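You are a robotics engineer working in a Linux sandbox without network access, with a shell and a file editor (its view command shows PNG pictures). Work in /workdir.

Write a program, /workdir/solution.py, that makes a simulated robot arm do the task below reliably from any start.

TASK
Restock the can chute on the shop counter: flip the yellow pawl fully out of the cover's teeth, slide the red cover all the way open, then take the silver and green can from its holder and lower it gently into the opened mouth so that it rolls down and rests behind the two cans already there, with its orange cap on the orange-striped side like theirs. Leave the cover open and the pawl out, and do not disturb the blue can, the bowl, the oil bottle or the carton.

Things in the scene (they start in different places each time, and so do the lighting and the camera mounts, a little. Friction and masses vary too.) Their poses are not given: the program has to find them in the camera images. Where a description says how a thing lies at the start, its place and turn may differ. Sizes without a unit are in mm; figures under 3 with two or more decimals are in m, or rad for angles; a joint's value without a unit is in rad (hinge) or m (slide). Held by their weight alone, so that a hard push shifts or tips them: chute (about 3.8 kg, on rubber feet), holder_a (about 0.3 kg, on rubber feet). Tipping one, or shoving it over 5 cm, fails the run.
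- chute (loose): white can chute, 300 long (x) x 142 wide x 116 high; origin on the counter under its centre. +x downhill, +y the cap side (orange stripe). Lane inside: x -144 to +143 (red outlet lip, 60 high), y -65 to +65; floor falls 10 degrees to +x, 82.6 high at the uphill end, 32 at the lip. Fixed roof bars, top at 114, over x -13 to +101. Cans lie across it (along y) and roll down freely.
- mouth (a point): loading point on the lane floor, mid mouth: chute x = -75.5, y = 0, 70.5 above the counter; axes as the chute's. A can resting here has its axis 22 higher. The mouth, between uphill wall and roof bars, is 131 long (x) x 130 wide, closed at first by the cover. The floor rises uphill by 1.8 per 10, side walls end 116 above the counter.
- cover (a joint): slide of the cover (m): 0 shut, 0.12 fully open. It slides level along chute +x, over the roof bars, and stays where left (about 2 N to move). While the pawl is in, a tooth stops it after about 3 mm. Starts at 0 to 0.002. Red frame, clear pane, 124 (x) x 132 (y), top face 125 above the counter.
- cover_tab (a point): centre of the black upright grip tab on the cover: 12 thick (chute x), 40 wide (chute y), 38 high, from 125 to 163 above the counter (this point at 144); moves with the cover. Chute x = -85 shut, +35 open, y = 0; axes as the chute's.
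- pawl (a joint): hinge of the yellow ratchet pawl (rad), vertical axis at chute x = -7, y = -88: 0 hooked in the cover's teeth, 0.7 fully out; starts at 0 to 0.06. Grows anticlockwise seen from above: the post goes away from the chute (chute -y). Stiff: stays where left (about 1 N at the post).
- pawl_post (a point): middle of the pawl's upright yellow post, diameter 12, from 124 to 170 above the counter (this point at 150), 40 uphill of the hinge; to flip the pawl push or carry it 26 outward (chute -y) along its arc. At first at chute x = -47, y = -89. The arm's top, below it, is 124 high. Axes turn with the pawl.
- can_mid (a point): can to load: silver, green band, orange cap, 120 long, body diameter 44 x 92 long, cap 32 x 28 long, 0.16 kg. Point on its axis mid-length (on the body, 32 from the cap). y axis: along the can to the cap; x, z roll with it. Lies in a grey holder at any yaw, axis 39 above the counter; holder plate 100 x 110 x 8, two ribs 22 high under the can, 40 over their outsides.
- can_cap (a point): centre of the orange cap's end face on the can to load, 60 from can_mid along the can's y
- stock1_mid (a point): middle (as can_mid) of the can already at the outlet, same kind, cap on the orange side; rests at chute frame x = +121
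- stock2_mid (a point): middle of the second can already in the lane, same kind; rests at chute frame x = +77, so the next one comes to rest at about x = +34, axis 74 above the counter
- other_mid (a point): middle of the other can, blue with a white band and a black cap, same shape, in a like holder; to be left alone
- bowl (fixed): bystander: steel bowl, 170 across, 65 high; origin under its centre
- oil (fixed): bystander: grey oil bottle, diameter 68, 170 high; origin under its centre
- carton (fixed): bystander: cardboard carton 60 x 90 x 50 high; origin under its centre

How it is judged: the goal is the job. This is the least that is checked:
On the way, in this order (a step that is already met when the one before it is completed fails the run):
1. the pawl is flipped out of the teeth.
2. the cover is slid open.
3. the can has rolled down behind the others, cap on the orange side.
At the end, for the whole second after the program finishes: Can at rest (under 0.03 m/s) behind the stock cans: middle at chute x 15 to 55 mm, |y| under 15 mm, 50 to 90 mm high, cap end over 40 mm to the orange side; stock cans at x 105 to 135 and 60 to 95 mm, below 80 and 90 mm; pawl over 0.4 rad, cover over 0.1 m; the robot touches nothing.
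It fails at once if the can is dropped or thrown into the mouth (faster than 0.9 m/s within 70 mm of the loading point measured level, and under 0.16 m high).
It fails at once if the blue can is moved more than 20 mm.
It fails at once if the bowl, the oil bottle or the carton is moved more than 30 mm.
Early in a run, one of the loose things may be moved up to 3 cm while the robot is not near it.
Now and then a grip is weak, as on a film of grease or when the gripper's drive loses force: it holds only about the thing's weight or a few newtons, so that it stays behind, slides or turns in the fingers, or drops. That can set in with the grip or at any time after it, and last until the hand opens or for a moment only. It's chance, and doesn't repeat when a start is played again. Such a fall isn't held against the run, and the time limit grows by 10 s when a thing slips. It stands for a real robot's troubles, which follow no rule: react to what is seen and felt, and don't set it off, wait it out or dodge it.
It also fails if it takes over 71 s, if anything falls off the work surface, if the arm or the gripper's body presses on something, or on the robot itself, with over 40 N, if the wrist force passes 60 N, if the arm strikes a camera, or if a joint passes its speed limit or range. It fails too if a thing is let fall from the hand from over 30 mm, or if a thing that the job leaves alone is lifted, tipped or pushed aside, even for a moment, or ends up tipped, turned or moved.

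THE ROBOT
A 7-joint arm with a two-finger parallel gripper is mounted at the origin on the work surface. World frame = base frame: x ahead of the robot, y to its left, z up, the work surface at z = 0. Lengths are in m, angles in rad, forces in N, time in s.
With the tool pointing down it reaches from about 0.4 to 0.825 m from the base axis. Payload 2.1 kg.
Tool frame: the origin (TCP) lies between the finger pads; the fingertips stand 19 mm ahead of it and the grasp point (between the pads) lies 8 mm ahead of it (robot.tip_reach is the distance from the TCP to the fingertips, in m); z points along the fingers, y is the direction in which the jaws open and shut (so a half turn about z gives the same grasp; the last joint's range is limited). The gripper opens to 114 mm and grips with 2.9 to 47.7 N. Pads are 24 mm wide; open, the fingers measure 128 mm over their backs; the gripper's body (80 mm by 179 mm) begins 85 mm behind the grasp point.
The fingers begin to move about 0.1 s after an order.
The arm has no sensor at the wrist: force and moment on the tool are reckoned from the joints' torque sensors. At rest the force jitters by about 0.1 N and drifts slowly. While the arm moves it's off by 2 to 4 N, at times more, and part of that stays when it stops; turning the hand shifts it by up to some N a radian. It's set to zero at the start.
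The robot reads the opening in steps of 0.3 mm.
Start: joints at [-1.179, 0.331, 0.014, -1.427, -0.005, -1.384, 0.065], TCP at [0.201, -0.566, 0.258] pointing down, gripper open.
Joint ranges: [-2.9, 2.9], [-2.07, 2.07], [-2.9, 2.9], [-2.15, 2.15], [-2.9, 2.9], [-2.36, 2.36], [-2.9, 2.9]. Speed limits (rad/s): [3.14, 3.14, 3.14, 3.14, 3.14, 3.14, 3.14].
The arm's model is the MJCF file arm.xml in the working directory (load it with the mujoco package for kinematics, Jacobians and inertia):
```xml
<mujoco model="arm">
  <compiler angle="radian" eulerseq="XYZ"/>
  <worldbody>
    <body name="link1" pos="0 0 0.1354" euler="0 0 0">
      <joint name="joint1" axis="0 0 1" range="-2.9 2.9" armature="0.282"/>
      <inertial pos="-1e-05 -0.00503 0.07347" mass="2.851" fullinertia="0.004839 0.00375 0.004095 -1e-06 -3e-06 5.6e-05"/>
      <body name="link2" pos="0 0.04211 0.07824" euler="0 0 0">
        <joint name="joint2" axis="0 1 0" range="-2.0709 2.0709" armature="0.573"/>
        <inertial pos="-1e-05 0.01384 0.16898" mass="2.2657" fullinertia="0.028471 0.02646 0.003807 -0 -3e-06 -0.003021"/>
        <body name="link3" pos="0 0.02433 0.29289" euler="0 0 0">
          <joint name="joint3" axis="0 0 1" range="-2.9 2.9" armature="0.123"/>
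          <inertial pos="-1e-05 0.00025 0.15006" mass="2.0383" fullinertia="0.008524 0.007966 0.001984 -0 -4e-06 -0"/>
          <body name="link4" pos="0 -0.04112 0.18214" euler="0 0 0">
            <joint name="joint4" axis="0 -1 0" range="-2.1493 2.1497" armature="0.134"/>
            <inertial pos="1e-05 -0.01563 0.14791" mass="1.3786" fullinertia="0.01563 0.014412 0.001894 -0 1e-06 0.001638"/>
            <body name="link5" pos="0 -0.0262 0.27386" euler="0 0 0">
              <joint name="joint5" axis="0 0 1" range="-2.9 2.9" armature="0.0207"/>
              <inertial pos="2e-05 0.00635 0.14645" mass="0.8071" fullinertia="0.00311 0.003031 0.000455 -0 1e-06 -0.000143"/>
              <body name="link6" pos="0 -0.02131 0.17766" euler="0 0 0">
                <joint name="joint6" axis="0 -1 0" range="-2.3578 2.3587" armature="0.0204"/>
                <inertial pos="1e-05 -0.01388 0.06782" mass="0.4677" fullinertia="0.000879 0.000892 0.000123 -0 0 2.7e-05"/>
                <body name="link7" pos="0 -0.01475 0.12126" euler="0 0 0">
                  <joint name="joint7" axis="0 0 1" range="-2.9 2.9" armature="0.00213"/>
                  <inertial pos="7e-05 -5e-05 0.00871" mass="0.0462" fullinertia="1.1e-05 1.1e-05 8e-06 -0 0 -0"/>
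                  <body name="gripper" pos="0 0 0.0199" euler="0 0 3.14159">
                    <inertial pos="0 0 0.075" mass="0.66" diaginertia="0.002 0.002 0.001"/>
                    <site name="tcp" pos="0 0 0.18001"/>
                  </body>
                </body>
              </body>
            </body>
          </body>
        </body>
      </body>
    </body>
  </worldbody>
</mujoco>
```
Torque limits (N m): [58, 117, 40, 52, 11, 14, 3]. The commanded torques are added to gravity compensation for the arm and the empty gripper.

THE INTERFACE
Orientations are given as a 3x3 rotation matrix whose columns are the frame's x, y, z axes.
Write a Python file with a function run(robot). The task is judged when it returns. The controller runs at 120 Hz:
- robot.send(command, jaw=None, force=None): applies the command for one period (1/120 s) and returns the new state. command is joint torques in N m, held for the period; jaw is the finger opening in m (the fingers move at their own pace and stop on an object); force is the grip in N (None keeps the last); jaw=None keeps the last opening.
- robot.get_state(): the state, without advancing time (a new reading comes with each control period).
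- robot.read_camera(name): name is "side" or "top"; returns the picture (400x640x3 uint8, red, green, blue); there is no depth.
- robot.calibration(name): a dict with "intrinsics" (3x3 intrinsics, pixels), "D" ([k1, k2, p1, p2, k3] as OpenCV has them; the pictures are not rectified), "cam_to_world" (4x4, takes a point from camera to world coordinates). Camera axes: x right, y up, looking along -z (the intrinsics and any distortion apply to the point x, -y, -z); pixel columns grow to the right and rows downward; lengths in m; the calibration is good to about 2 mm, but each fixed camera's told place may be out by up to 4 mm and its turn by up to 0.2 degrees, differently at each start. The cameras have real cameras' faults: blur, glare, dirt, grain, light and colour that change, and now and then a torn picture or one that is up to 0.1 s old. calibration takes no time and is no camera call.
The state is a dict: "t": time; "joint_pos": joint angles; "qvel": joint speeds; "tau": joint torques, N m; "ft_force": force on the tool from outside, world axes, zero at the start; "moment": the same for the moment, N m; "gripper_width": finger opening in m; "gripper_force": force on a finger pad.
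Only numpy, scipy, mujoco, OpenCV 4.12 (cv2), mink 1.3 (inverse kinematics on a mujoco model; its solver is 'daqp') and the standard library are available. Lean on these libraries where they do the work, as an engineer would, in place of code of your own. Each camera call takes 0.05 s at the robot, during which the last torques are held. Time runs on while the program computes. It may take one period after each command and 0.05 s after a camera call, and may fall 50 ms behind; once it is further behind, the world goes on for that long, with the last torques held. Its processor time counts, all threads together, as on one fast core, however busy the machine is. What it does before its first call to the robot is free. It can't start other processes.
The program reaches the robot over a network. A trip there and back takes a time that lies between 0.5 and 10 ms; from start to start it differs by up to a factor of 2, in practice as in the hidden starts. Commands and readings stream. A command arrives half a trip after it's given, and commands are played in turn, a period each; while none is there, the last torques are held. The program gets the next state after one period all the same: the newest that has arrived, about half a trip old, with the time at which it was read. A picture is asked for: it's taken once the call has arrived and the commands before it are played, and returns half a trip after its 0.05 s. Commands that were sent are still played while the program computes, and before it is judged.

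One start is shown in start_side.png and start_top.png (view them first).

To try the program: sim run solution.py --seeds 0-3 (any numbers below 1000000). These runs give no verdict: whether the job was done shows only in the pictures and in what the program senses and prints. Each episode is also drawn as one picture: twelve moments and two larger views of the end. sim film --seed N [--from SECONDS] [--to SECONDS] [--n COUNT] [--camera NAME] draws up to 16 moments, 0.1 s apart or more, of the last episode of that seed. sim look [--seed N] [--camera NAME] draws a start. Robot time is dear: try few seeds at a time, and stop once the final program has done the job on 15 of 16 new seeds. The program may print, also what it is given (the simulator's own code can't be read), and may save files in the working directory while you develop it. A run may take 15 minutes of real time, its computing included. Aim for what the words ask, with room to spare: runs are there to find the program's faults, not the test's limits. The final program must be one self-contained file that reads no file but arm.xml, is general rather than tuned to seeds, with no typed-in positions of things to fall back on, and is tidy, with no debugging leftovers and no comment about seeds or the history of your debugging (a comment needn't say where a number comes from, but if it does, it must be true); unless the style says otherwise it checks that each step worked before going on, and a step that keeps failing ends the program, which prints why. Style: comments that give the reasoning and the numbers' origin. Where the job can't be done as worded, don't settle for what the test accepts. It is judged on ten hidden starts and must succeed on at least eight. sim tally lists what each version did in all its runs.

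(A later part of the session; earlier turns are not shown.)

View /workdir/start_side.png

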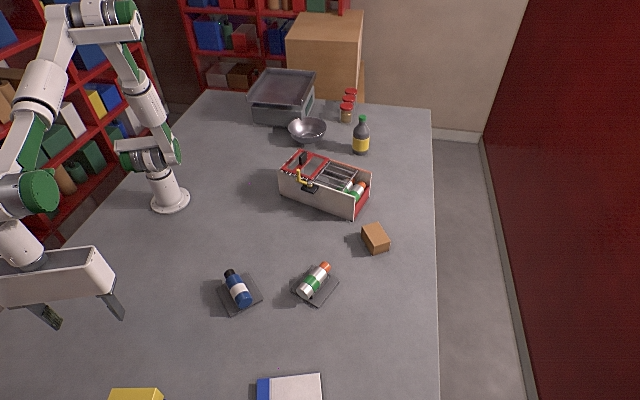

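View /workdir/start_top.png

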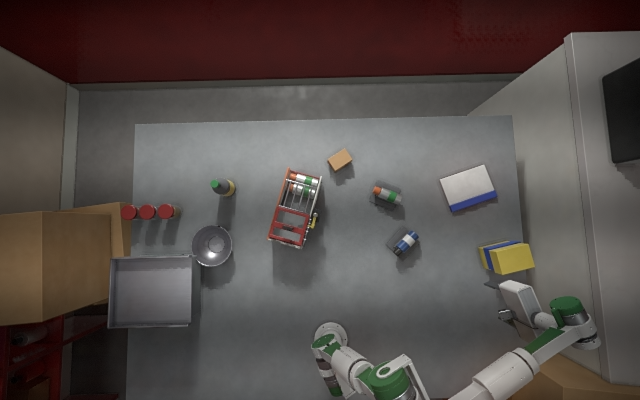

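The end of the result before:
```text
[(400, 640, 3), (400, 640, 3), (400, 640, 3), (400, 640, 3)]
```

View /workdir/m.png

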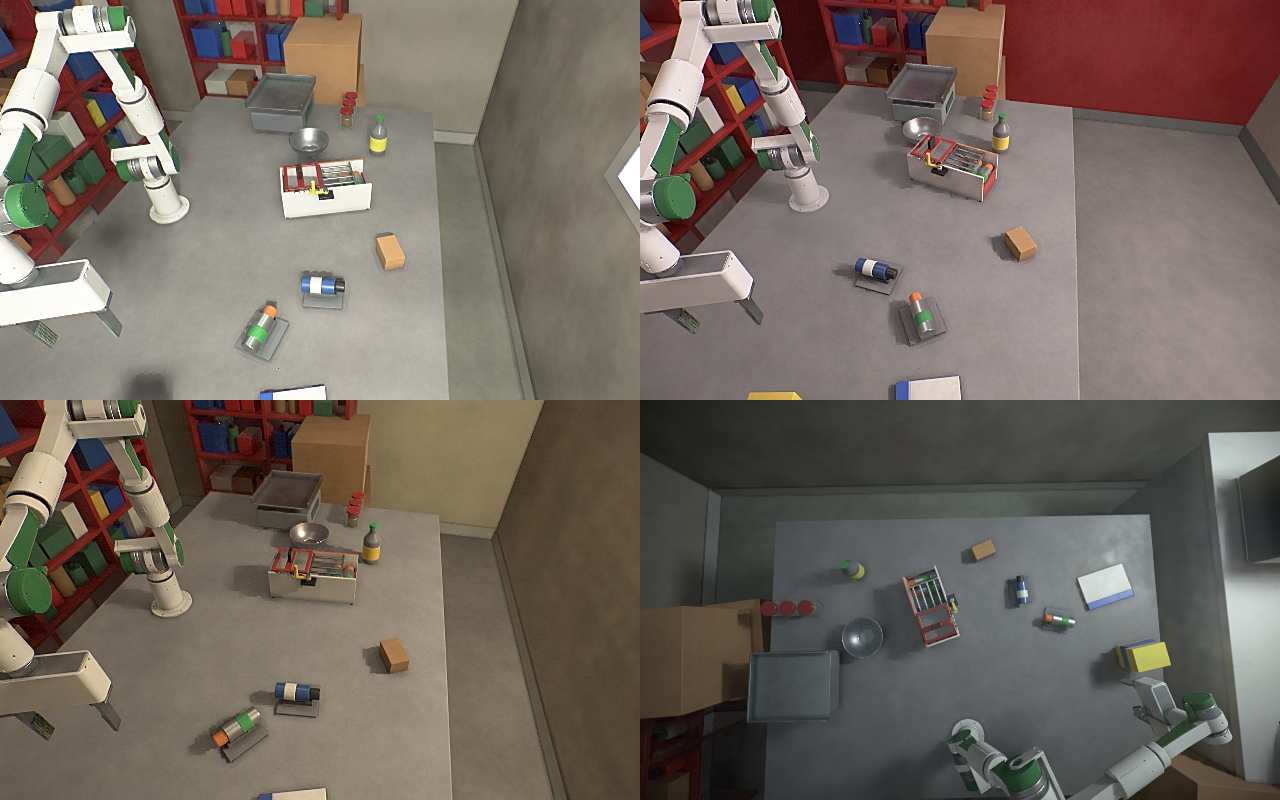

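```bash
cd /workdir; mkdir -p data dev; cat > dev/probe.py <<'E'
import numpy as np, mujoco, pickle, time, os
def run(robot):
    m=mujoco.MjModel.from_xml_path('arm.xml'); d=mujoco.MjData(m)
    cal={n:robot.calibration(n) for n in ('side','top')}
    print(cal, [a for a in dir(robot) if a[0]!='_'])
    s=robot.get_state(); print(s)
    ims={n:[robot.read_camera(n) for _ in range(3)] for n in cal}
    s=robot.get_state()
    q0=np.array(s['joint_pos']); log=[]
    dq=np.array([0.9,-0.15,0.2,0.15,0.3,-0.25,1.0])
    M=np.zeros((7,7))
    for k in range(600):
        t=k/120; T=2
        sg=1 if t<2.5 else -1
        u=min((t%2.5)/T,1)
        p=10*u**3-15*u**4+6*u**5; v=(30*u**2-60*u**3+30*u**4)/T; a=(60*u-180*u**2+120*u**3)/T**2
        qd=q0+dq*(p if sg>0 else 1-p); vd=sg*dq*v; ad=sg*dq*a
        d.qpos[:]=s['joint_pos']; d.qvel[:]=vd; mujoco.mj_forward(m,d)
        acc=ad+400*(qd-s['joint_pos'])+32*(vd-s['qvel'])
        tau=np.zeros(7); mujoco.mj_mulM(m,d,tau,acc)
        s=robot.send(tau, jaw=0.0 if 1<t<3 else 0.114, force=20)
        log.append(dict(s,qd=qd,vd=vd,ad=ad,cmd=tau))
    pickle.dump((cal,ims,log),open('data/probe_%d.pkl'%(abs(cal['top']['cam_to_world'][0][3])*1e6),'wb'))
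E
time sim run dev/probe.py --seeds 0-1; ls data; python -c "import matplotlib" ; python -c "import mujoco,scipy;print(mujoco.__version__,scipy.__version__)"
```

```text
seed 0: ran (6.63 s)
  peaks (forces smoothed over 0.04 s; joint_speed as a share of its limit): {'wrist_N': 37.44, 'joint_speed': 0.85}
  printed:
    {'side': {'intrinsics': array([[359.5       ,   0.        , 327.53888889],
           [  0.        , 359.11111111, 200.        ],
           [  0.        ,   0.        ,   1.        ]]), 'D': array([-5.457e-02,  6.415e-02,  2.800e-04, -1.000e-05, -2.073e-02]), 'cam_to_world': array([[ 0.97995985, -0.14072579,  0.14097856,  0.74143973],
           [ 0.19902688,  0.66264635, -0.72200285, -0.81196281],
           [ 0.00818549,  0.73559232,  0.67737503,  0.88083655],
           [ 0.        ,  0.        ,  0.        ,  1.        ]])}, 'top': {'intrinsics': array([[289.15      ,   0.        , 321.62777778],
           [  0.        , 289.15      , 196.1       ],
           [  0.        ,   0.        ,   1.        ]]), 'D': array([0., 0., 0., 0., 0.]), 'cam_to_world': array([[-0.00592854,  0.99646805, -0.08376321,  0.48338276],
           [-0.99997993, -0.00572041,  0.00272455,  0.00952772],
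           [ 0.00223577,  0.08377768,  0.99648196,  1.24701331],
           [ 0.        ,  0.        ,  0.        ,  1.        ]])}} ['Unreachable', 'calibration', 'get_state', 'read_camera', 'send', 'tip_reach']
    {'t': 0.0, 'joint_pos': array([-1.17727767e+00,  3.34573010e-01,  1.74292346e-02, -1.43128498e+00,
            1.55769249e-04, -1.38017866e+00,  6.58621319e-02]), 'qvel': array([-7.73766406e-04, -3.17172989e-04, -6.38003528e-04, -2.78798692e-05,
            3.44507835e-04,  1.18539415e-03,  1.20442857e-04]), 'tau': array([ 1.05156641e-01, -1.92043598e+01, -8.98367117e-01,  1.00542378e+01,
           -3.90574378e-01, -2.10260210e-02,  4.32472720e-03]), 'ft_force': array([0., 0., 0.]), 'moment': array([-0.00159525, -0.00103186, -0.0023995 ]), 'gripper_force': 0.0, 'gripper_width': 0.113454}
seed 1: ran (6.63 s)
  peaks (forces smoothed over 0.04 s; joint_speed as a share of its limit): {'wrist_N': 1.86, 'joint_speed': 0.29}
  printed:
    {'side': {'intrinsics': array([[359.5       ,   0.        , 327.53888889],
           [  0.        , 359.11111111, 200.        ],
           [  0.        ,   0.        ,   1.        ]]), 'D': array([-5.457e-02,  6.415e-02,  2.800e-04, -1.000e-05, -2.073e-02]), 'cam_to_world': array([[ 0.98418474, -0.10635346,  0.14166631,  0.74059227],
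           [ 0.17599932,  0.67786986, -0.71380438, -0.79708711],
           [-0.02011576,  0.72744855,  0.6858673 ,  0.89609003],
           [ 0.        ,  0.        ,  0.        ,  1.        ]])}, 'top': {'intrinsics': array([[289.15      ,   0.        , 321.62777778],
           [  0.        , 289.15      , 196.1       ],
           [  0.        ,   0.        ,   1.        ]]), 'D': array([0., 0., 0., 0., 0.]), 'cam_to_world': array([[-2.05255253e-02,  9.95521294e-01, -9.22824816e-02,
             4.67461421e-01],
           [-9.99789319e-01, -2.04507784e-02,  1.75564801e-03,
             1.90266246e-02],
           [-1.39463602e-04,  9.22990751e-02,  9.95731320e-01,
             1.27031304e+00],
           [ 0.00000000e+00,  0.00000000e+00,  0.00000000e+00,
             1.00000000e+00]])}} ['Unreachable', 'calibration', 'get_state', 'read_camera', 'send', 'tip_reach']
    {'t': 0.0, 'joint_pos': array([-1.17724900e+00,  3.34599285e-01,  1.73892512e-02, -1.43131352e+00,
            1.63868266e-04, -1.38010283e+00,  6.58054629e-02]), 'qvel': array([-6.62270970e-04, -3.40145018e-05,  8.16670984e-04,  6.31721663e-04,
            4.40216269e-04,  6.06645793e-04,  3.38882740e-04]), 'tau': array([ 1.05776514e-01, -1.91997473e+01, -8.96149748e-01,  1.00597284e+01,
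           -3.86465673e-01, -1.92545203e-02,  4.25250877e-03]), 'ft_force': array([0., 0., 0.]), 'moment': array([ 0.00236785, -0.00541754,  0.00160283]), 'gripper_force': 0.0, 'gripper_width': 0.113454}
seed 0 drawn, picture: /workdir/pics/film_2_0.png
seed 1 drawn, picture: /workdir/pics/film_2_1.png
2 run
probe_467461.pkl
probe_483382.pkl
3.10.0 1.16.1

real	0m7.457s
user	0m0.022s
sys	0m0.006s
Traceback (most recent call last):
  File "<string>", line 1, in <module>
    import matplotlib
ModuleNotFoundError: No module named 'matplotlib'
```

```bash
cd /workdir; cat > dev/plot.py <<'E'
import numpy as np, cv2
COL=[(200,0,0),(0,140,0),(0,0,220),(0,150,200),(180,0,180),(150,150,0),(0,0,0)]
def plot(panels,fn,W=1400,H=150):
    out=[]
    for name,t,Y in panels:
        Y=np.asarray(Y,float).reshape(len(t),-1); t=np.asarray(t); im=np.full((H,W,3),255,np.uint8)
        lo,hi=Y.min(),Y.max()+1e-9
        X=lambda t:(70+(t-t0)/(t1-t0)*(W-80)); t0,t1=t[0],t[-1]
        f=lambda y:H-6-(y-lo)/(hi-lo)*(H-12)
        for s in range(int(np.ceil(t0)),int(t1)+1):
            cv2.line(im,(int(X(s)),0),(int(X(s)),H),(230,230,230)); cv2.putText(im,str(s),(int(X(s)),H-2),0,.35,(90,90,90))
        if lo<0<hi: cv2.line(im,(70,int(f(0))),(W,int(f(0))),(190,190,190))
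        for i in range(Y.shape[1]): cv2.polylines(im,[np.c_[X(t),f(Y[:,i])].astype(np.int32)],False,COL[i%7],1,cv2.LINE_AA)
        for tx,y in (('%.3g'%hi,12),(name,H//2),('%.3g'%lo,H-4)): cv2.putText(im,tx,(2,y),0,.42,(0,0,0))
        im[-1]=0; out.append(im)
    cv2.imwrite(fn,np.vstack(out))
E
python - <<'E'
import pickle,sys,numpy as np
sys.path.insert(0,'dev'); from plot import plot
P=[]
for f in ('483382','467461'):
    cal,ims,log=pickle.load(open(f'data/probe_{f}.pkl','rb'))
    g=lambda k:np.array([l[k] for l in log]); t=g('t'); print(np.diff(t)[:30],t[0])
    P+=[('err',t,g('qd')-g('joint_pos')),('vel',t,g('qvel')),('cmd',t,g('cmd')),('F',t,g('ft_force')),('w',t,g('gripper_width'))]
plot(P,'m.png')
E
```

View /workdir/m.png

View /workdir/pics/film_2_0.png

```text
[0.0084 0.0083 0.0083 0.0084 0.0083 0.0083 0.0084 0.0083 0.0083 0.0084
 0.0083 0.0083 0.0084 0.0083 0.0083 0.0084 0.0083 0.0083 0.0084 0.0083
 0.0083 0.0084 0.0083 0.0083 0.0084 0.0083 0.0083 0.0084 0.0083 0.0083] 0.3333
[0.0084 0.0083 0.0083 0.0084 0.0083 0.0083 0.0084 0.0083 0.0083 0.0084
 0.0083 0.0083 0.0084 0.0083 0.0083 0.0084 0.0083 0.0083 0.0084 0.0083
 0.0083 0.0084 0.0083 0.0083 0.0084 0.0083 0.0083 0.0084 0.0083 0.0083] 0.3333
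```

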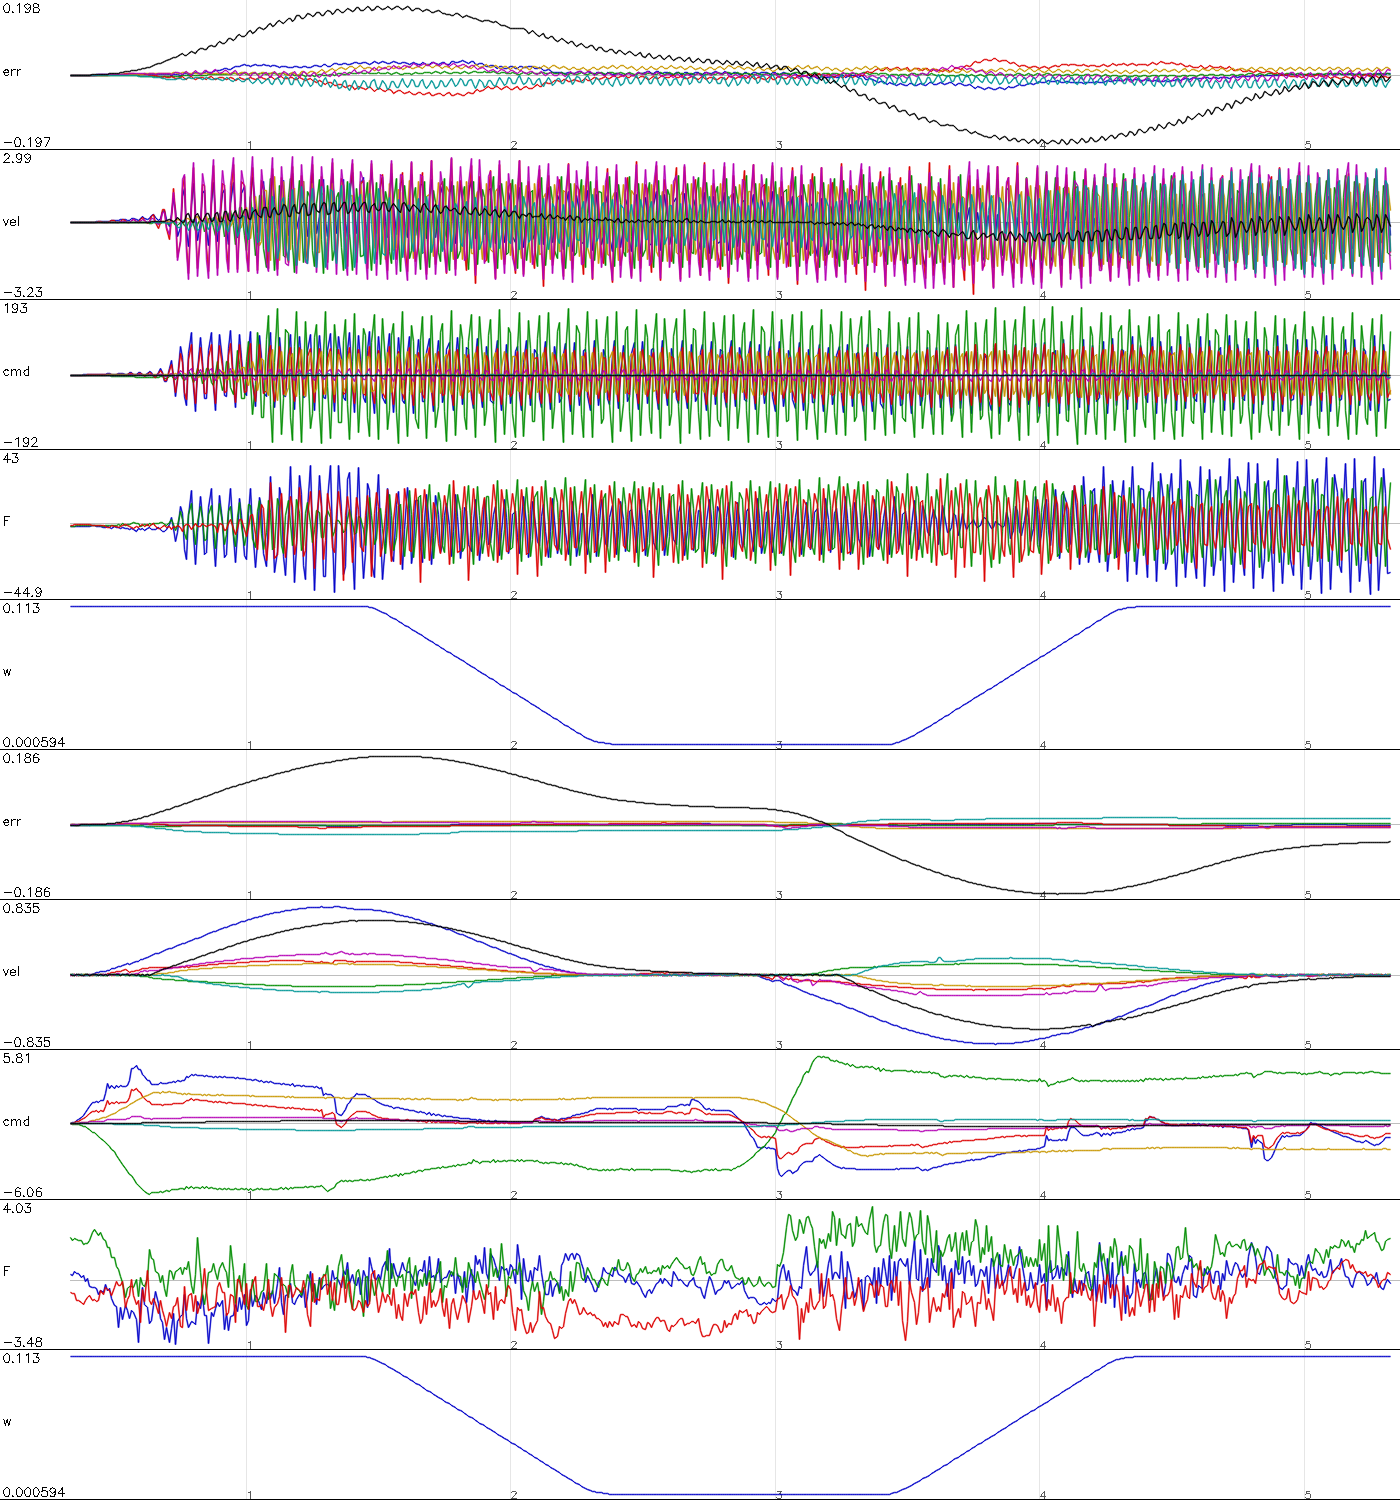

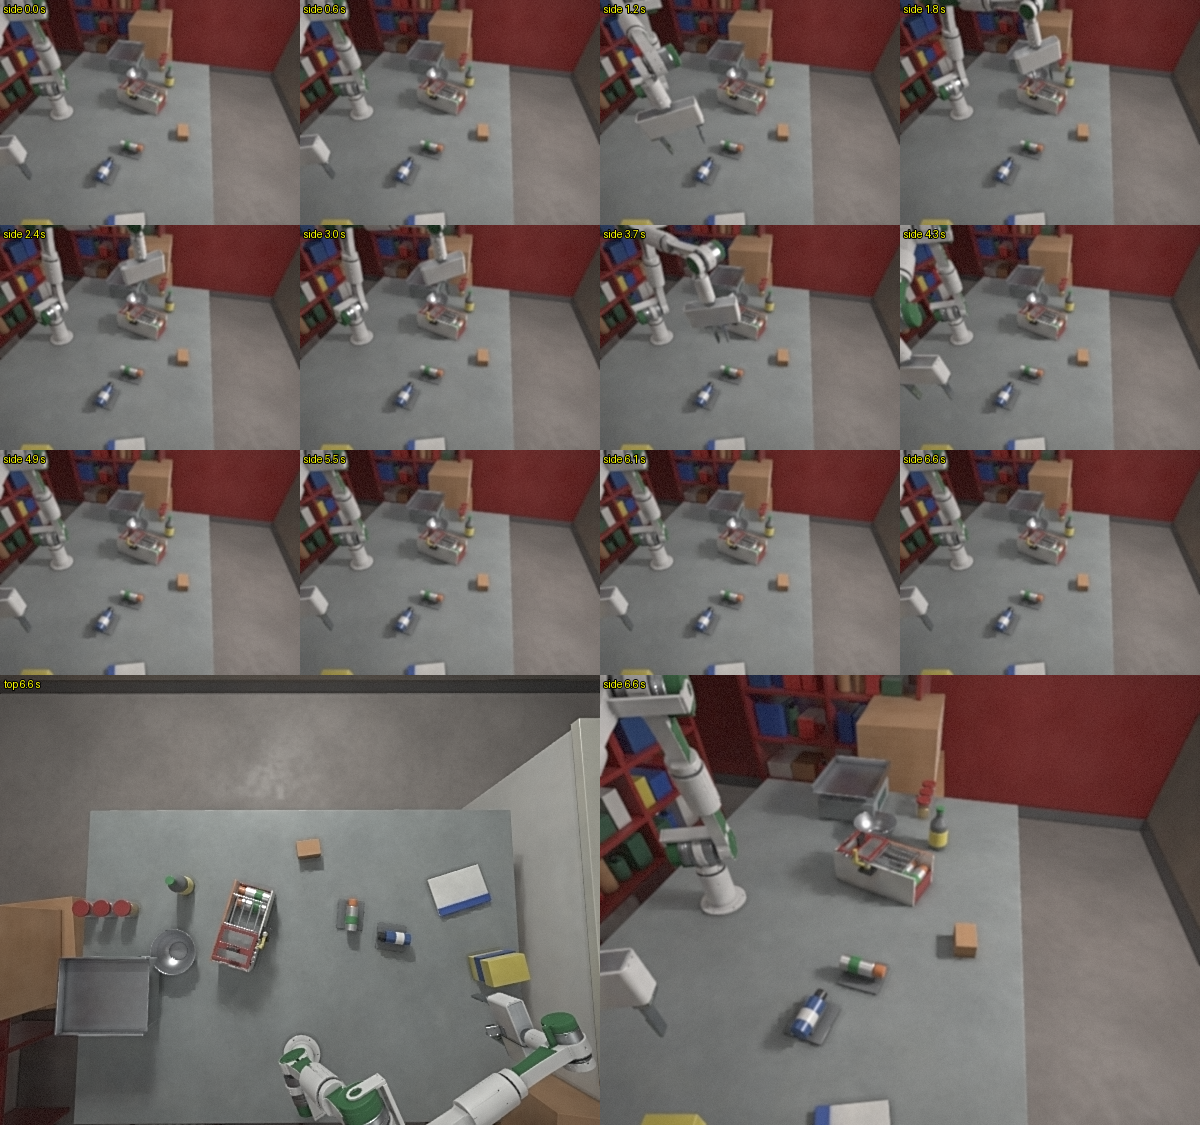

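```bash
cd /workdir; python - <<'E'
import pickle,sys,numpy as np,mujoco
np.set_printoptions(precision=3,suppress=True,linewidth=170)
sys.path.insert(0,'dev'); from plot import plot
m=mujoco.MjModel.from_xml_path('arm.xml'); d=mujoco.MjData(m)
P=[]
for f in ('483382','467461'):
    cal,ims,log=pickle.load(open(f'data/probe_{f}.pkl','rb'))
    g=lambda k:np.array([l[k] for l in log]); t=g('t'); q=g('joint_pos'); v=g('qvel'); u=g('cmd'); tau=g('tau')
    G=[]
    for x in q: d.qpos[:]=x; mujoco.mj_forward(m,d); G.append(d.qfrc_bias.copy())
    G=np.array(G); 
    if f[1]=='8':
        M=np.zeros((7,7))
        for i in range(7): mujoco.mj_mulM(m,d,M[i],np.eye(7)[i])
        print(M)
        lim=np.array([58,117,40,52,11,14,3]); u=np.clip(u+G,-lim,lim)-G
        for j in range(7):
            k=np.arange(10,590)
            y=(v[k,j]-v[k-1,j])*120
            A=np.c_[u[k,j],u[k-1,j],u[k-2,j],u[k-3,j],(tau-G)[k,j],(tau-G)[k-1,j],v[k,j]+v[k-1,j],np.sign(v[k,j]+v[k-1,j])]
            c=np.linalg.lstsq(A,y,rcond=None)[0]; print(j,c,np.std(y-A@c)/np.std(y),1/m.dof_armature[j])
        s=slice(20,90)
        for j in (0,2,4): P+=[('u,tau%d'%j,t[s],np.c_[u[s,j],(tau-G)[s,j]]),('v,dq',t[s],np.c_[v[s,j],np.gradient(q[:,j])[s]*120])]
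    else:
        for j in range(7): P+=[('u,tau%d'%j,t,np.c_[u[:,j],(tau-G)[:,j],u[:,j]-(tau-G)[:,j]])]
plot(P,'m.png',H=120)
E
```

View /workdir/m.png

```text
[[ 1.186 -0.087  0.626  0.007  0.105  0.008 -0.001]
 [-0.087  2.295  0.099 -0.482  0.02   0.028 -0.   ]
 [ 0.626  0.099  0.626  0.007  0.091  0.018 -0.001]
 [ 0.007 -0.482  0.007  0.633 -0.019  0.053  0.   ]
 [ 0.105  0.02   0.091 -0.019  0.058 -0.001  0.   ]
 [ 0.008  0.028  0.018  0.053 -0.001  0.057 -0.   ]
 [-0.001 -0.    -0.001  0.     0.    -0.     0.003]]
0 [ 0.128  2.523 -0.124  0.05  -2.04  -0.129 -0.074 -3.459] 0.03573737821876858 3.546099290780142
1 [ 0.486  1.165 -0.554 -0.958 -0.311  0.366 16.864 -6.429] 0.06570121822249697 1.7452006980802794
2 [ 0.502  6.979 -0.77   0.057 -5.665 -0.175  6.313  0.031] 0.04505408124375893 8.130081300813009
3 [ 1.296  2.404 -0.898 -2.561 -3.622  0.751 16.33   7.047] 0.11919625482306336 7.462686567164178
4 [  1.818  25.294  -6.4    -3.379 -21.169   7.628   7.17    0.64 ] 0.03880842128230603 48.309178743961354
5 [ -2.811  25.163  -6.025  -7.357 -26.801   5.44   -1.525  -2.856] 0.08392628027845558 49.01960784313725
6 [-108.141  288.131 -268.792   83.548 -158.087  109.084    1.792    1.22 ] 0.4104729924325162 469.4835680751174
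```

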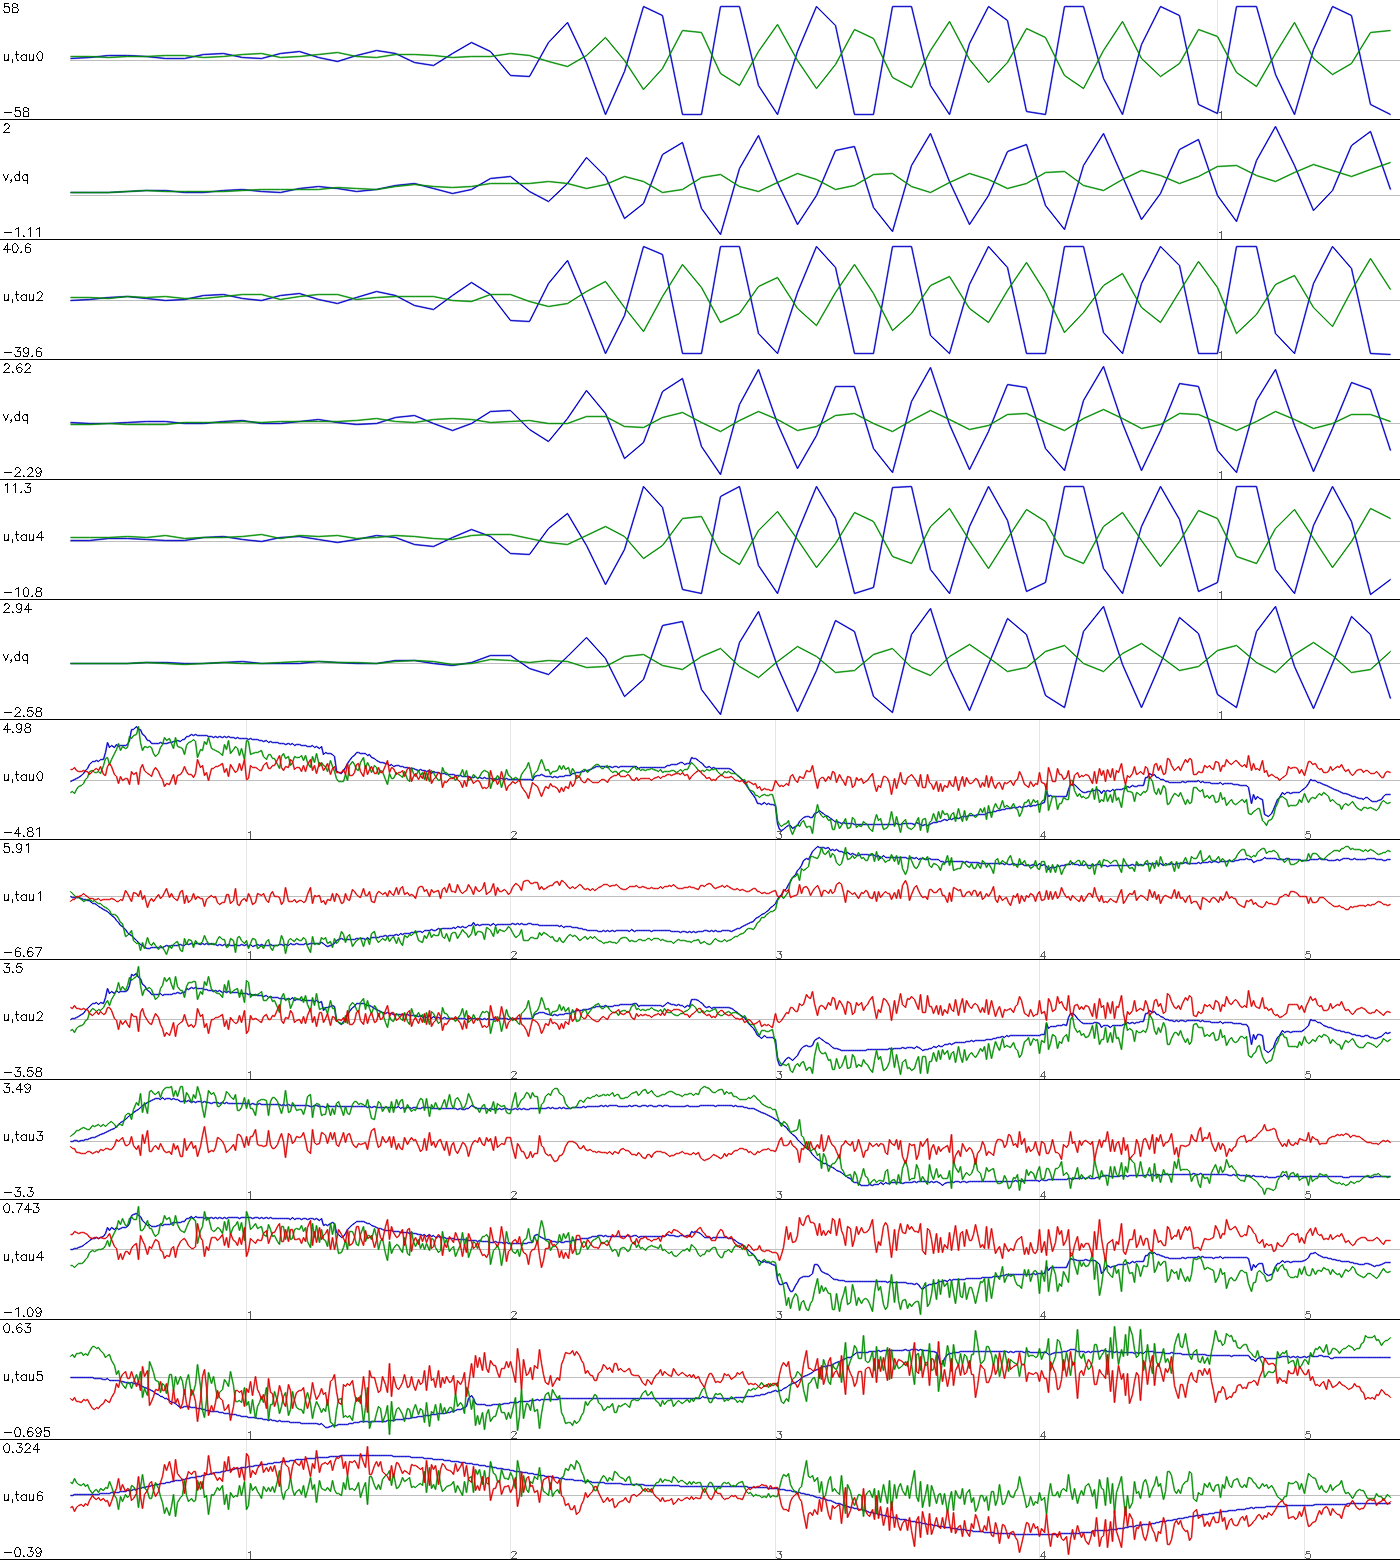

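```bash
cd /workdir; python - <<'E'
import pickle,sys,numpy as np,mujoco
from scipy.signal import savgol_filter as sg, csd
np.set_printoptions(precision=3,suppress=True,linewidth=170)
m=mujoco.MjModel.from_xml_path('arm.xml'); d=mujoco.MjData(m)
for f in ('483382','467461'):
    cal,ims,log=pickle.load(open(f'data/probe_{f}.pkl','rb'))
    g=lambda k:np.array([l[k] for l in log]); t=g('t'); q=g('joint_pos'); v=g('qvel'); u=g('cmd'); tau=g('tau')
    if f[1]=='8':
        lim=np.array([58,117,40,52,11,14,3]); u=np.clip(u,-lim,lim)
        for j in range(7):
            F=lambda x:np.fft.rfft((x[100:,j]-sg(x[100:,j],31,3))*np.hanning(500))
            w=2*np.pi*np.fft.rfftfreq(500,1/120); V,Q,T,U=F(v),F(q),F(tau),F(u)
            ks=np.argsort(-abs(V))[:12]
            D=V[ks]/(1j*w[ks])-Q[ks]
            K=np.vdot(D,T[ks])/np.vdot(D,D)
            Ue=m.dof_armature[j]*1j*w[ks]*V[ks]+T[ks]
            H=np.vdot(U[ks],Ue)/np.vdot(U[ks],U[ks])
            print(j,'f',np.round(w[ks[:4]]/6.283,1),'K',np.round(K),'H',round(abs(H),2),'delay',round(-np.angle(H)/w[ks].mean(),4), 'q/th',np.round(np.vdot(V[ks]/(1j*w[ks]),Q[ks])/np.vdot(V[ks]/w[ks],V[ks]/w[ks]),2))
    else:
        print('noise',np.std(np.diff(q[:8],axis=0),axis=0)*1e6)
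        vq=sg(q,15,3,deriv=1,delta=1/120,axis=0); a=sg(q,21,3,deriv=2,delta=1/120,axis=0)
        m.opt.gravity[:]=0; R=[]
        for i in range(len(q)):
            d.qpos[:]=q[i]; d.qvel[:]=vq[i]; d.qacc[:]=a[i]; mujoco.mj_inverse(m,d); R.append(u[i]-d.qfrc_inverse)
        R=np.array(R); sys.path.insert(0,'dev'); from plot import plot; P=[]
        th=np.cumsum((v+np.roll(v,1,0))/2,0)/120
        for j in range(7):
            k=abs(vq[:,j])>.02; A=np.c_[np.sign(vq[k,j]),vq[k,j],np.ones(k.sum())]
            print(j,np.linalg.lstsq(A,R[k,j],rcond=None)[0])
            P+=[('fr%d'%j,t,np.c_[R[:,j],vq[:,j]/abs(vq[:,j]).max()*abs(R[:,j]).max()]),('th-q',t,th[:,j]-q[:,j]+q[0,j])]
        plot(P,'m.png',H=110)
E
```

View /workdir/m.png

```text
0 f [27.1 26.9 27.4 26.6] K (3309+667j) H 0.45 delay 0.0031 q/th (-0.33-0.16j)
1 f [27.4 27.1 26.9 27.6] K (4438+3135j) H 1.06 delay 0.0029 q/th (-0.14-0.09j)
2 f [27.1 26.9 27.4 26.6] K (1500+936j) H 0.73 delay 0.0029 q/th (0.24+0.06j)
3 f [27.4 27.1 26.9 27.6] K (4011+1733j) H 0.53 delay 0.0044 q/th (0.28-0.32j)
4 f [27.1 26.9 27.4 26.6] K (251+43j) H 0.33 delay 0.002 q/th (-0.3+0.04j)
5 f [27.4 27.1 26.9 27.6] K (202-19j) H 0.98 delay -0.0015 q/th (-0.43+1.64j)
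6 f [27.6 27.1 27.4 28.1] K (25-4j) H 0.95 delay 0.009 q/th (-3.06+3.04j)
noise [39.326 31.455 48.335 16.879 68.428 47.168 25.184]
0 [ 1.046  2.076 -0.014]
1 [ 4.257  1.957 -0.002]
2 [ 0.491  3.464 -0.034]
3 [2.217 1.102 0.001]
4 [ 0.212  0.842 -0.007]
5 [0.26  0.748 0.002]
6 [0.051 0.246 0.   ]
```

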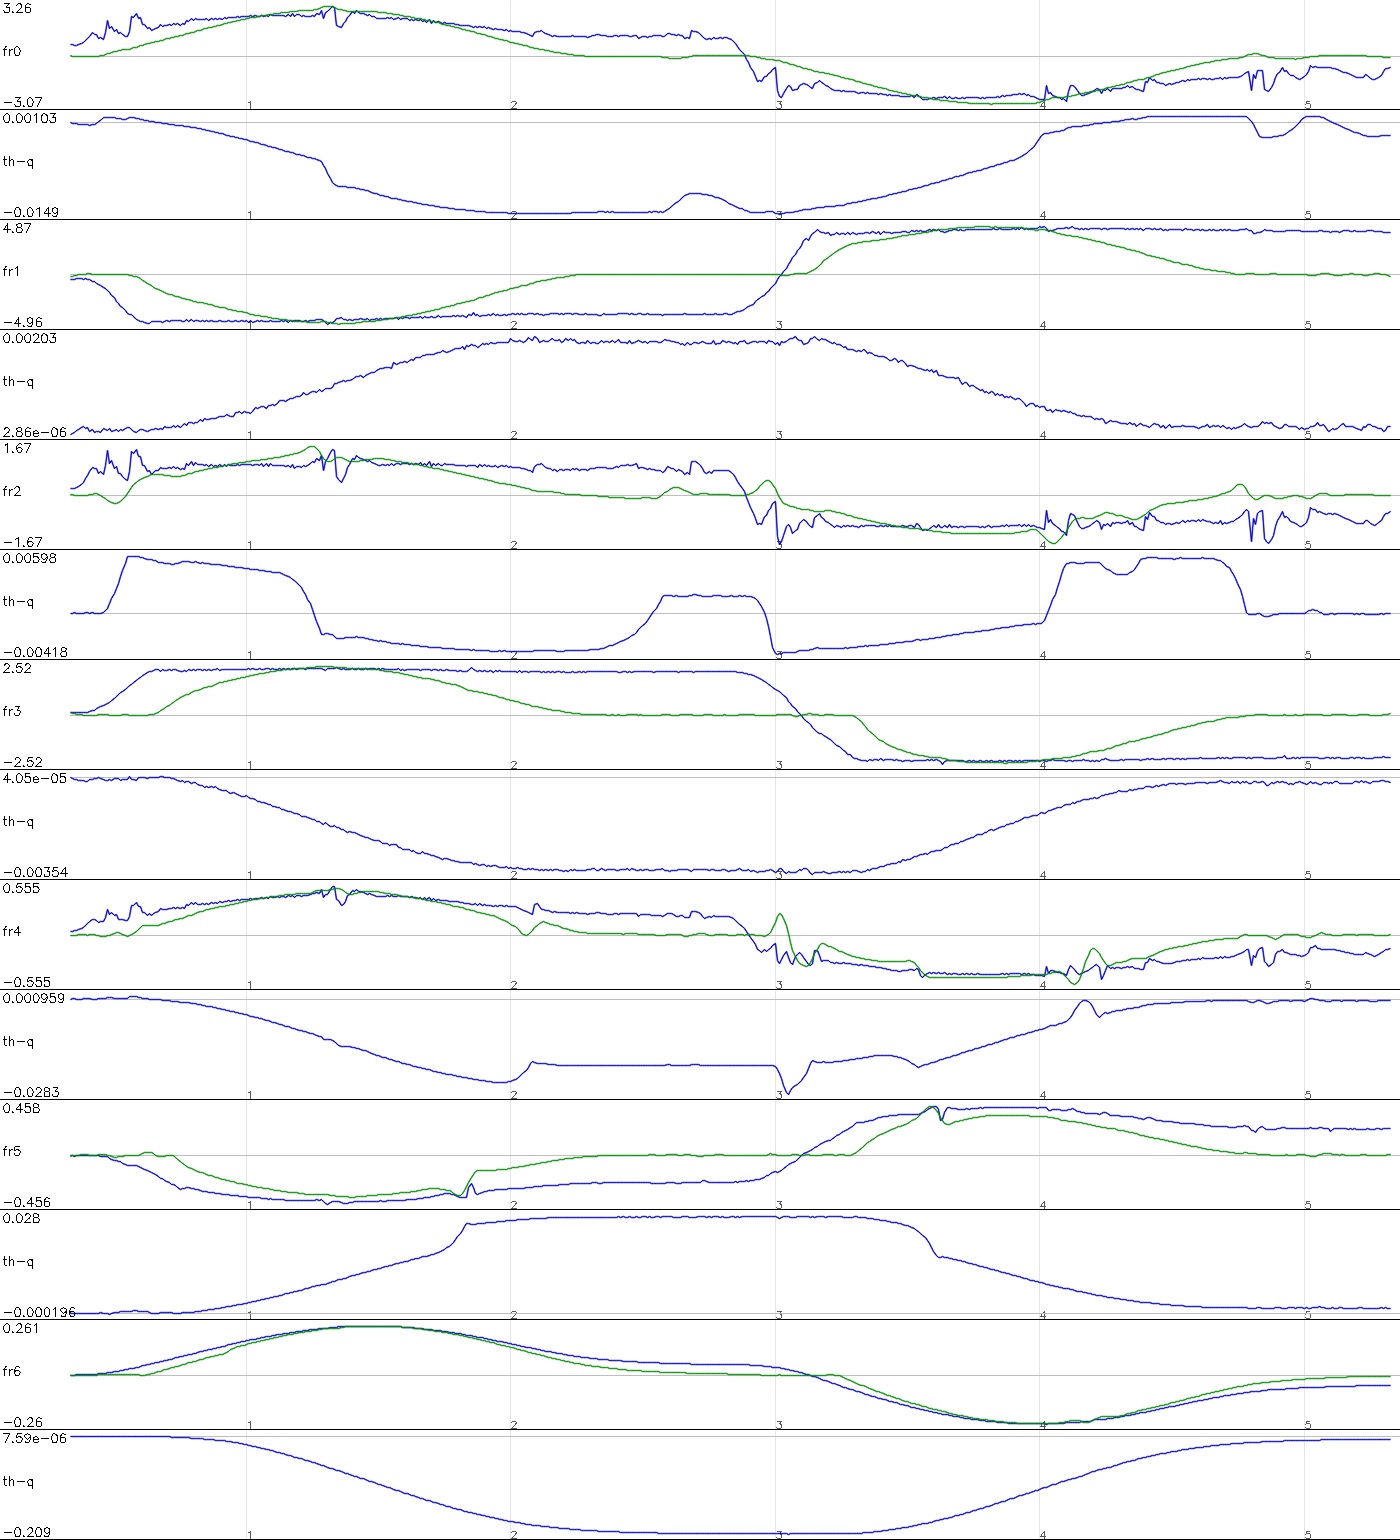

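```bash
cd /workdir; cat > dev/fake.py <<'E'
import numpy as np, mujoco, re
GAP=[.0018,.003,.0034,.004,.005,.005,.003]
FC=np.array([1.05,4.25,.7,2.2,.22,.26,.05]); FV=np.array([2,2,1.8,1.1,.8,.75,.25])
class Fake:
    tip_reach=.019
    def __init__(s,delay=4,fs=1.,q0=None,bd=.02,seed=0):
        x=open('arm.xml').read(); fs=np.ones(7)*fs
        def rep(mm):
            i=int(mm[1])-1
            return mm[0][:-2]+f' frictionloss="{FC[i]*fs[i]}" damping="{FV[i]*fs[i]}" solimpfriction="0.999 0.9999 0.001" solreffriction="0.005 1"/><joint axis="{mm[2]}" range="{-GAP[i]} {GAP[i]}" armature="0.001" damping="{bd}" solreflimit="0.005 1" solimplimit="0.95 0.99 0.001"/>'
        x=re.sub(r'<joint name="joint(\d)" axis="([^"]*)"[^>]*/>',rep,x).replace('<worldbody>','<option timestep="0.00208333333" integrator="implicitfast"/><worldbody>')
        s.m=mujoco.MjModel.from_xml_string(x); s.d=mujoco.MjData(s.m); s.g=mujoco.MjData(s.m)
        s.d.qpos[::2]=[-1.179,0.331,0.014,-1.427,-0.005,-1.384,0.065] if q0 is None else q0
        s.Q=[np.zeros(7)]*delay; s.r=np.random.default_rng(seed); s.w=.114
        for _ in range(30): s.send(np.zeros(7))
    def get_state(s):
        d=s.d
        return dict(t=d.time,joint_pos=d.qpos[::2]+d.qpos[1::2]+s.r.normal(0,3e-5,7),qvel=d.qvel[::2]+s.r.normal(0,7e-4,7),ft_force=np.zeros(3),moment=np.zeros(3),gripper_width=s.w,gripper_force=0.)
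    def send(s,u,jaw=None,force=None):
        s.g.qpos[:]=s.d.qpos; mujoco.mj_forward(s.m,s.g)
        for _ in range(4):
            s.Q.append(np.array(u)); s.d.qfrc_applied[::2]=s.Q.pop(0)+s.g.qfrc_bias[::2]; mujoco.mj_step(s.m,s.d)
        return s.get_state()
E
cat > dev/tune.py <<'E'
import sys,numpy as np,mujoco; sys.path.insert(0,'dev')
from fake import *; from plot import plot
m=mujoco.MjModel.from_xml_path('arm.xml'); d=mujoco.MjData(m); B=m.dof_armature.copy()
def fk(q): d.qpos[:]=q; mujoco.mj_forward(m,d); return d.site_xpos[0].copy()
def traj():
    q=np.array([-1.177,0.3346,0.0174,-1.431,0,-1.38,0.065]); Q=[]
    for dq,T,h in (([1.3,-.2,0,-.2,0,.0,1],2,1),([0,.05,0,-.15,0,.2,0],1.2,1),([-.06,0,0,0,0,0,-.06],1,1),([.1,.2,0,.25,0,-.05,.1],1.5,1.5)):
        u=np.arange(1,int(T*120)+1)/int(T*120); p=10*u**3-15*u**4+6*u**5
        Q+=list(q+np.outer(p,dq)); q=q+dq; Q+=[q]*int(h*120)
    Q=np.array(Q); V=np.gradient(Q,axis=0)*120; A=np.gradient(V,axis=0)*120
    Ms=[];X=[]
    for q in Q:
        X.append(fk(q)); M=np.zeros((7,7))
        for i in range(7): mujoco.mj_mulM(m,d,M[i],np.eye(7)[i])
        Ms.append(M)
    return Q,V,A,Ms,np.array(X)
Q,V,A,Ms,X=traj()
def sim(c,**kw):
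    r=Fake(**kw); s=r.get_state(); I=np.zeros(7); ep=Q[0]-s['joint_pos']; E=[];U=[];W=[]
    for q,v,a,M,x in zip(Q,V,A,Ms,X):
        e=q-s['joint_pos']; el=(e-ep)*120; ep=e; em=v-s['qvel']
        if c is None: u=M@(a+400*e+32*em)
        else:
            I=np.clip(I+c['ki']*c['kp']*np.sign(e)*np.maximum(abs(e)-c['db'],0)/120,-2*FC,2*FC)
            u=M@a+FV*v+c['ff']*FC*np.tanh(v/.01)+c['kp']*e+c['km']*em+c['kl']*el+I
        E.append(fk(s['joint_pos'])-x); U.append(u); W.append(s['qvel']); s=r.send(np.clip(u,-np.array([58,117,40,52,11,14,3]),[58,117,40,52,11,14,3]))
    return np.array(E)*1e3,np.array(U),np.array(W)
if __name__=='__main__':
    a=np.array; t=np.arange(len(Q))/120
    c1=dict(kp=a([250,600,120,200,20,20,4]),km=a([13,30,6,8,1,1,.05]),kl=0,ki=4,db=0,ff=.9)
    c2=dict(kp=a([450,900,220,350,30,30,5]),km=a([12,26,5,7,.8,.8,.04]),kl=a([18,35,8,12,.6,.6,0]),ki=5,db=0,ff=.9)
    c3=dict(c2,db=a([.001,0,.001,0,.001,.002,.002]))
    P=[]
    for dl in (2,5):
        E,U,W=sim(None,delay=dl); P+=[('old v',t,W)]
    for c in (c1,c2,c3):
        for dl,fs in ((2,1.3),(5,.75)):
            E,U,W=sim(c,delay=dl,fs=fs); P+=[('e',t,E),('u',t,U)]
    plot(P,'m.png',H=110)
E
python dev/tune.py
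```

View /workdir/m.png

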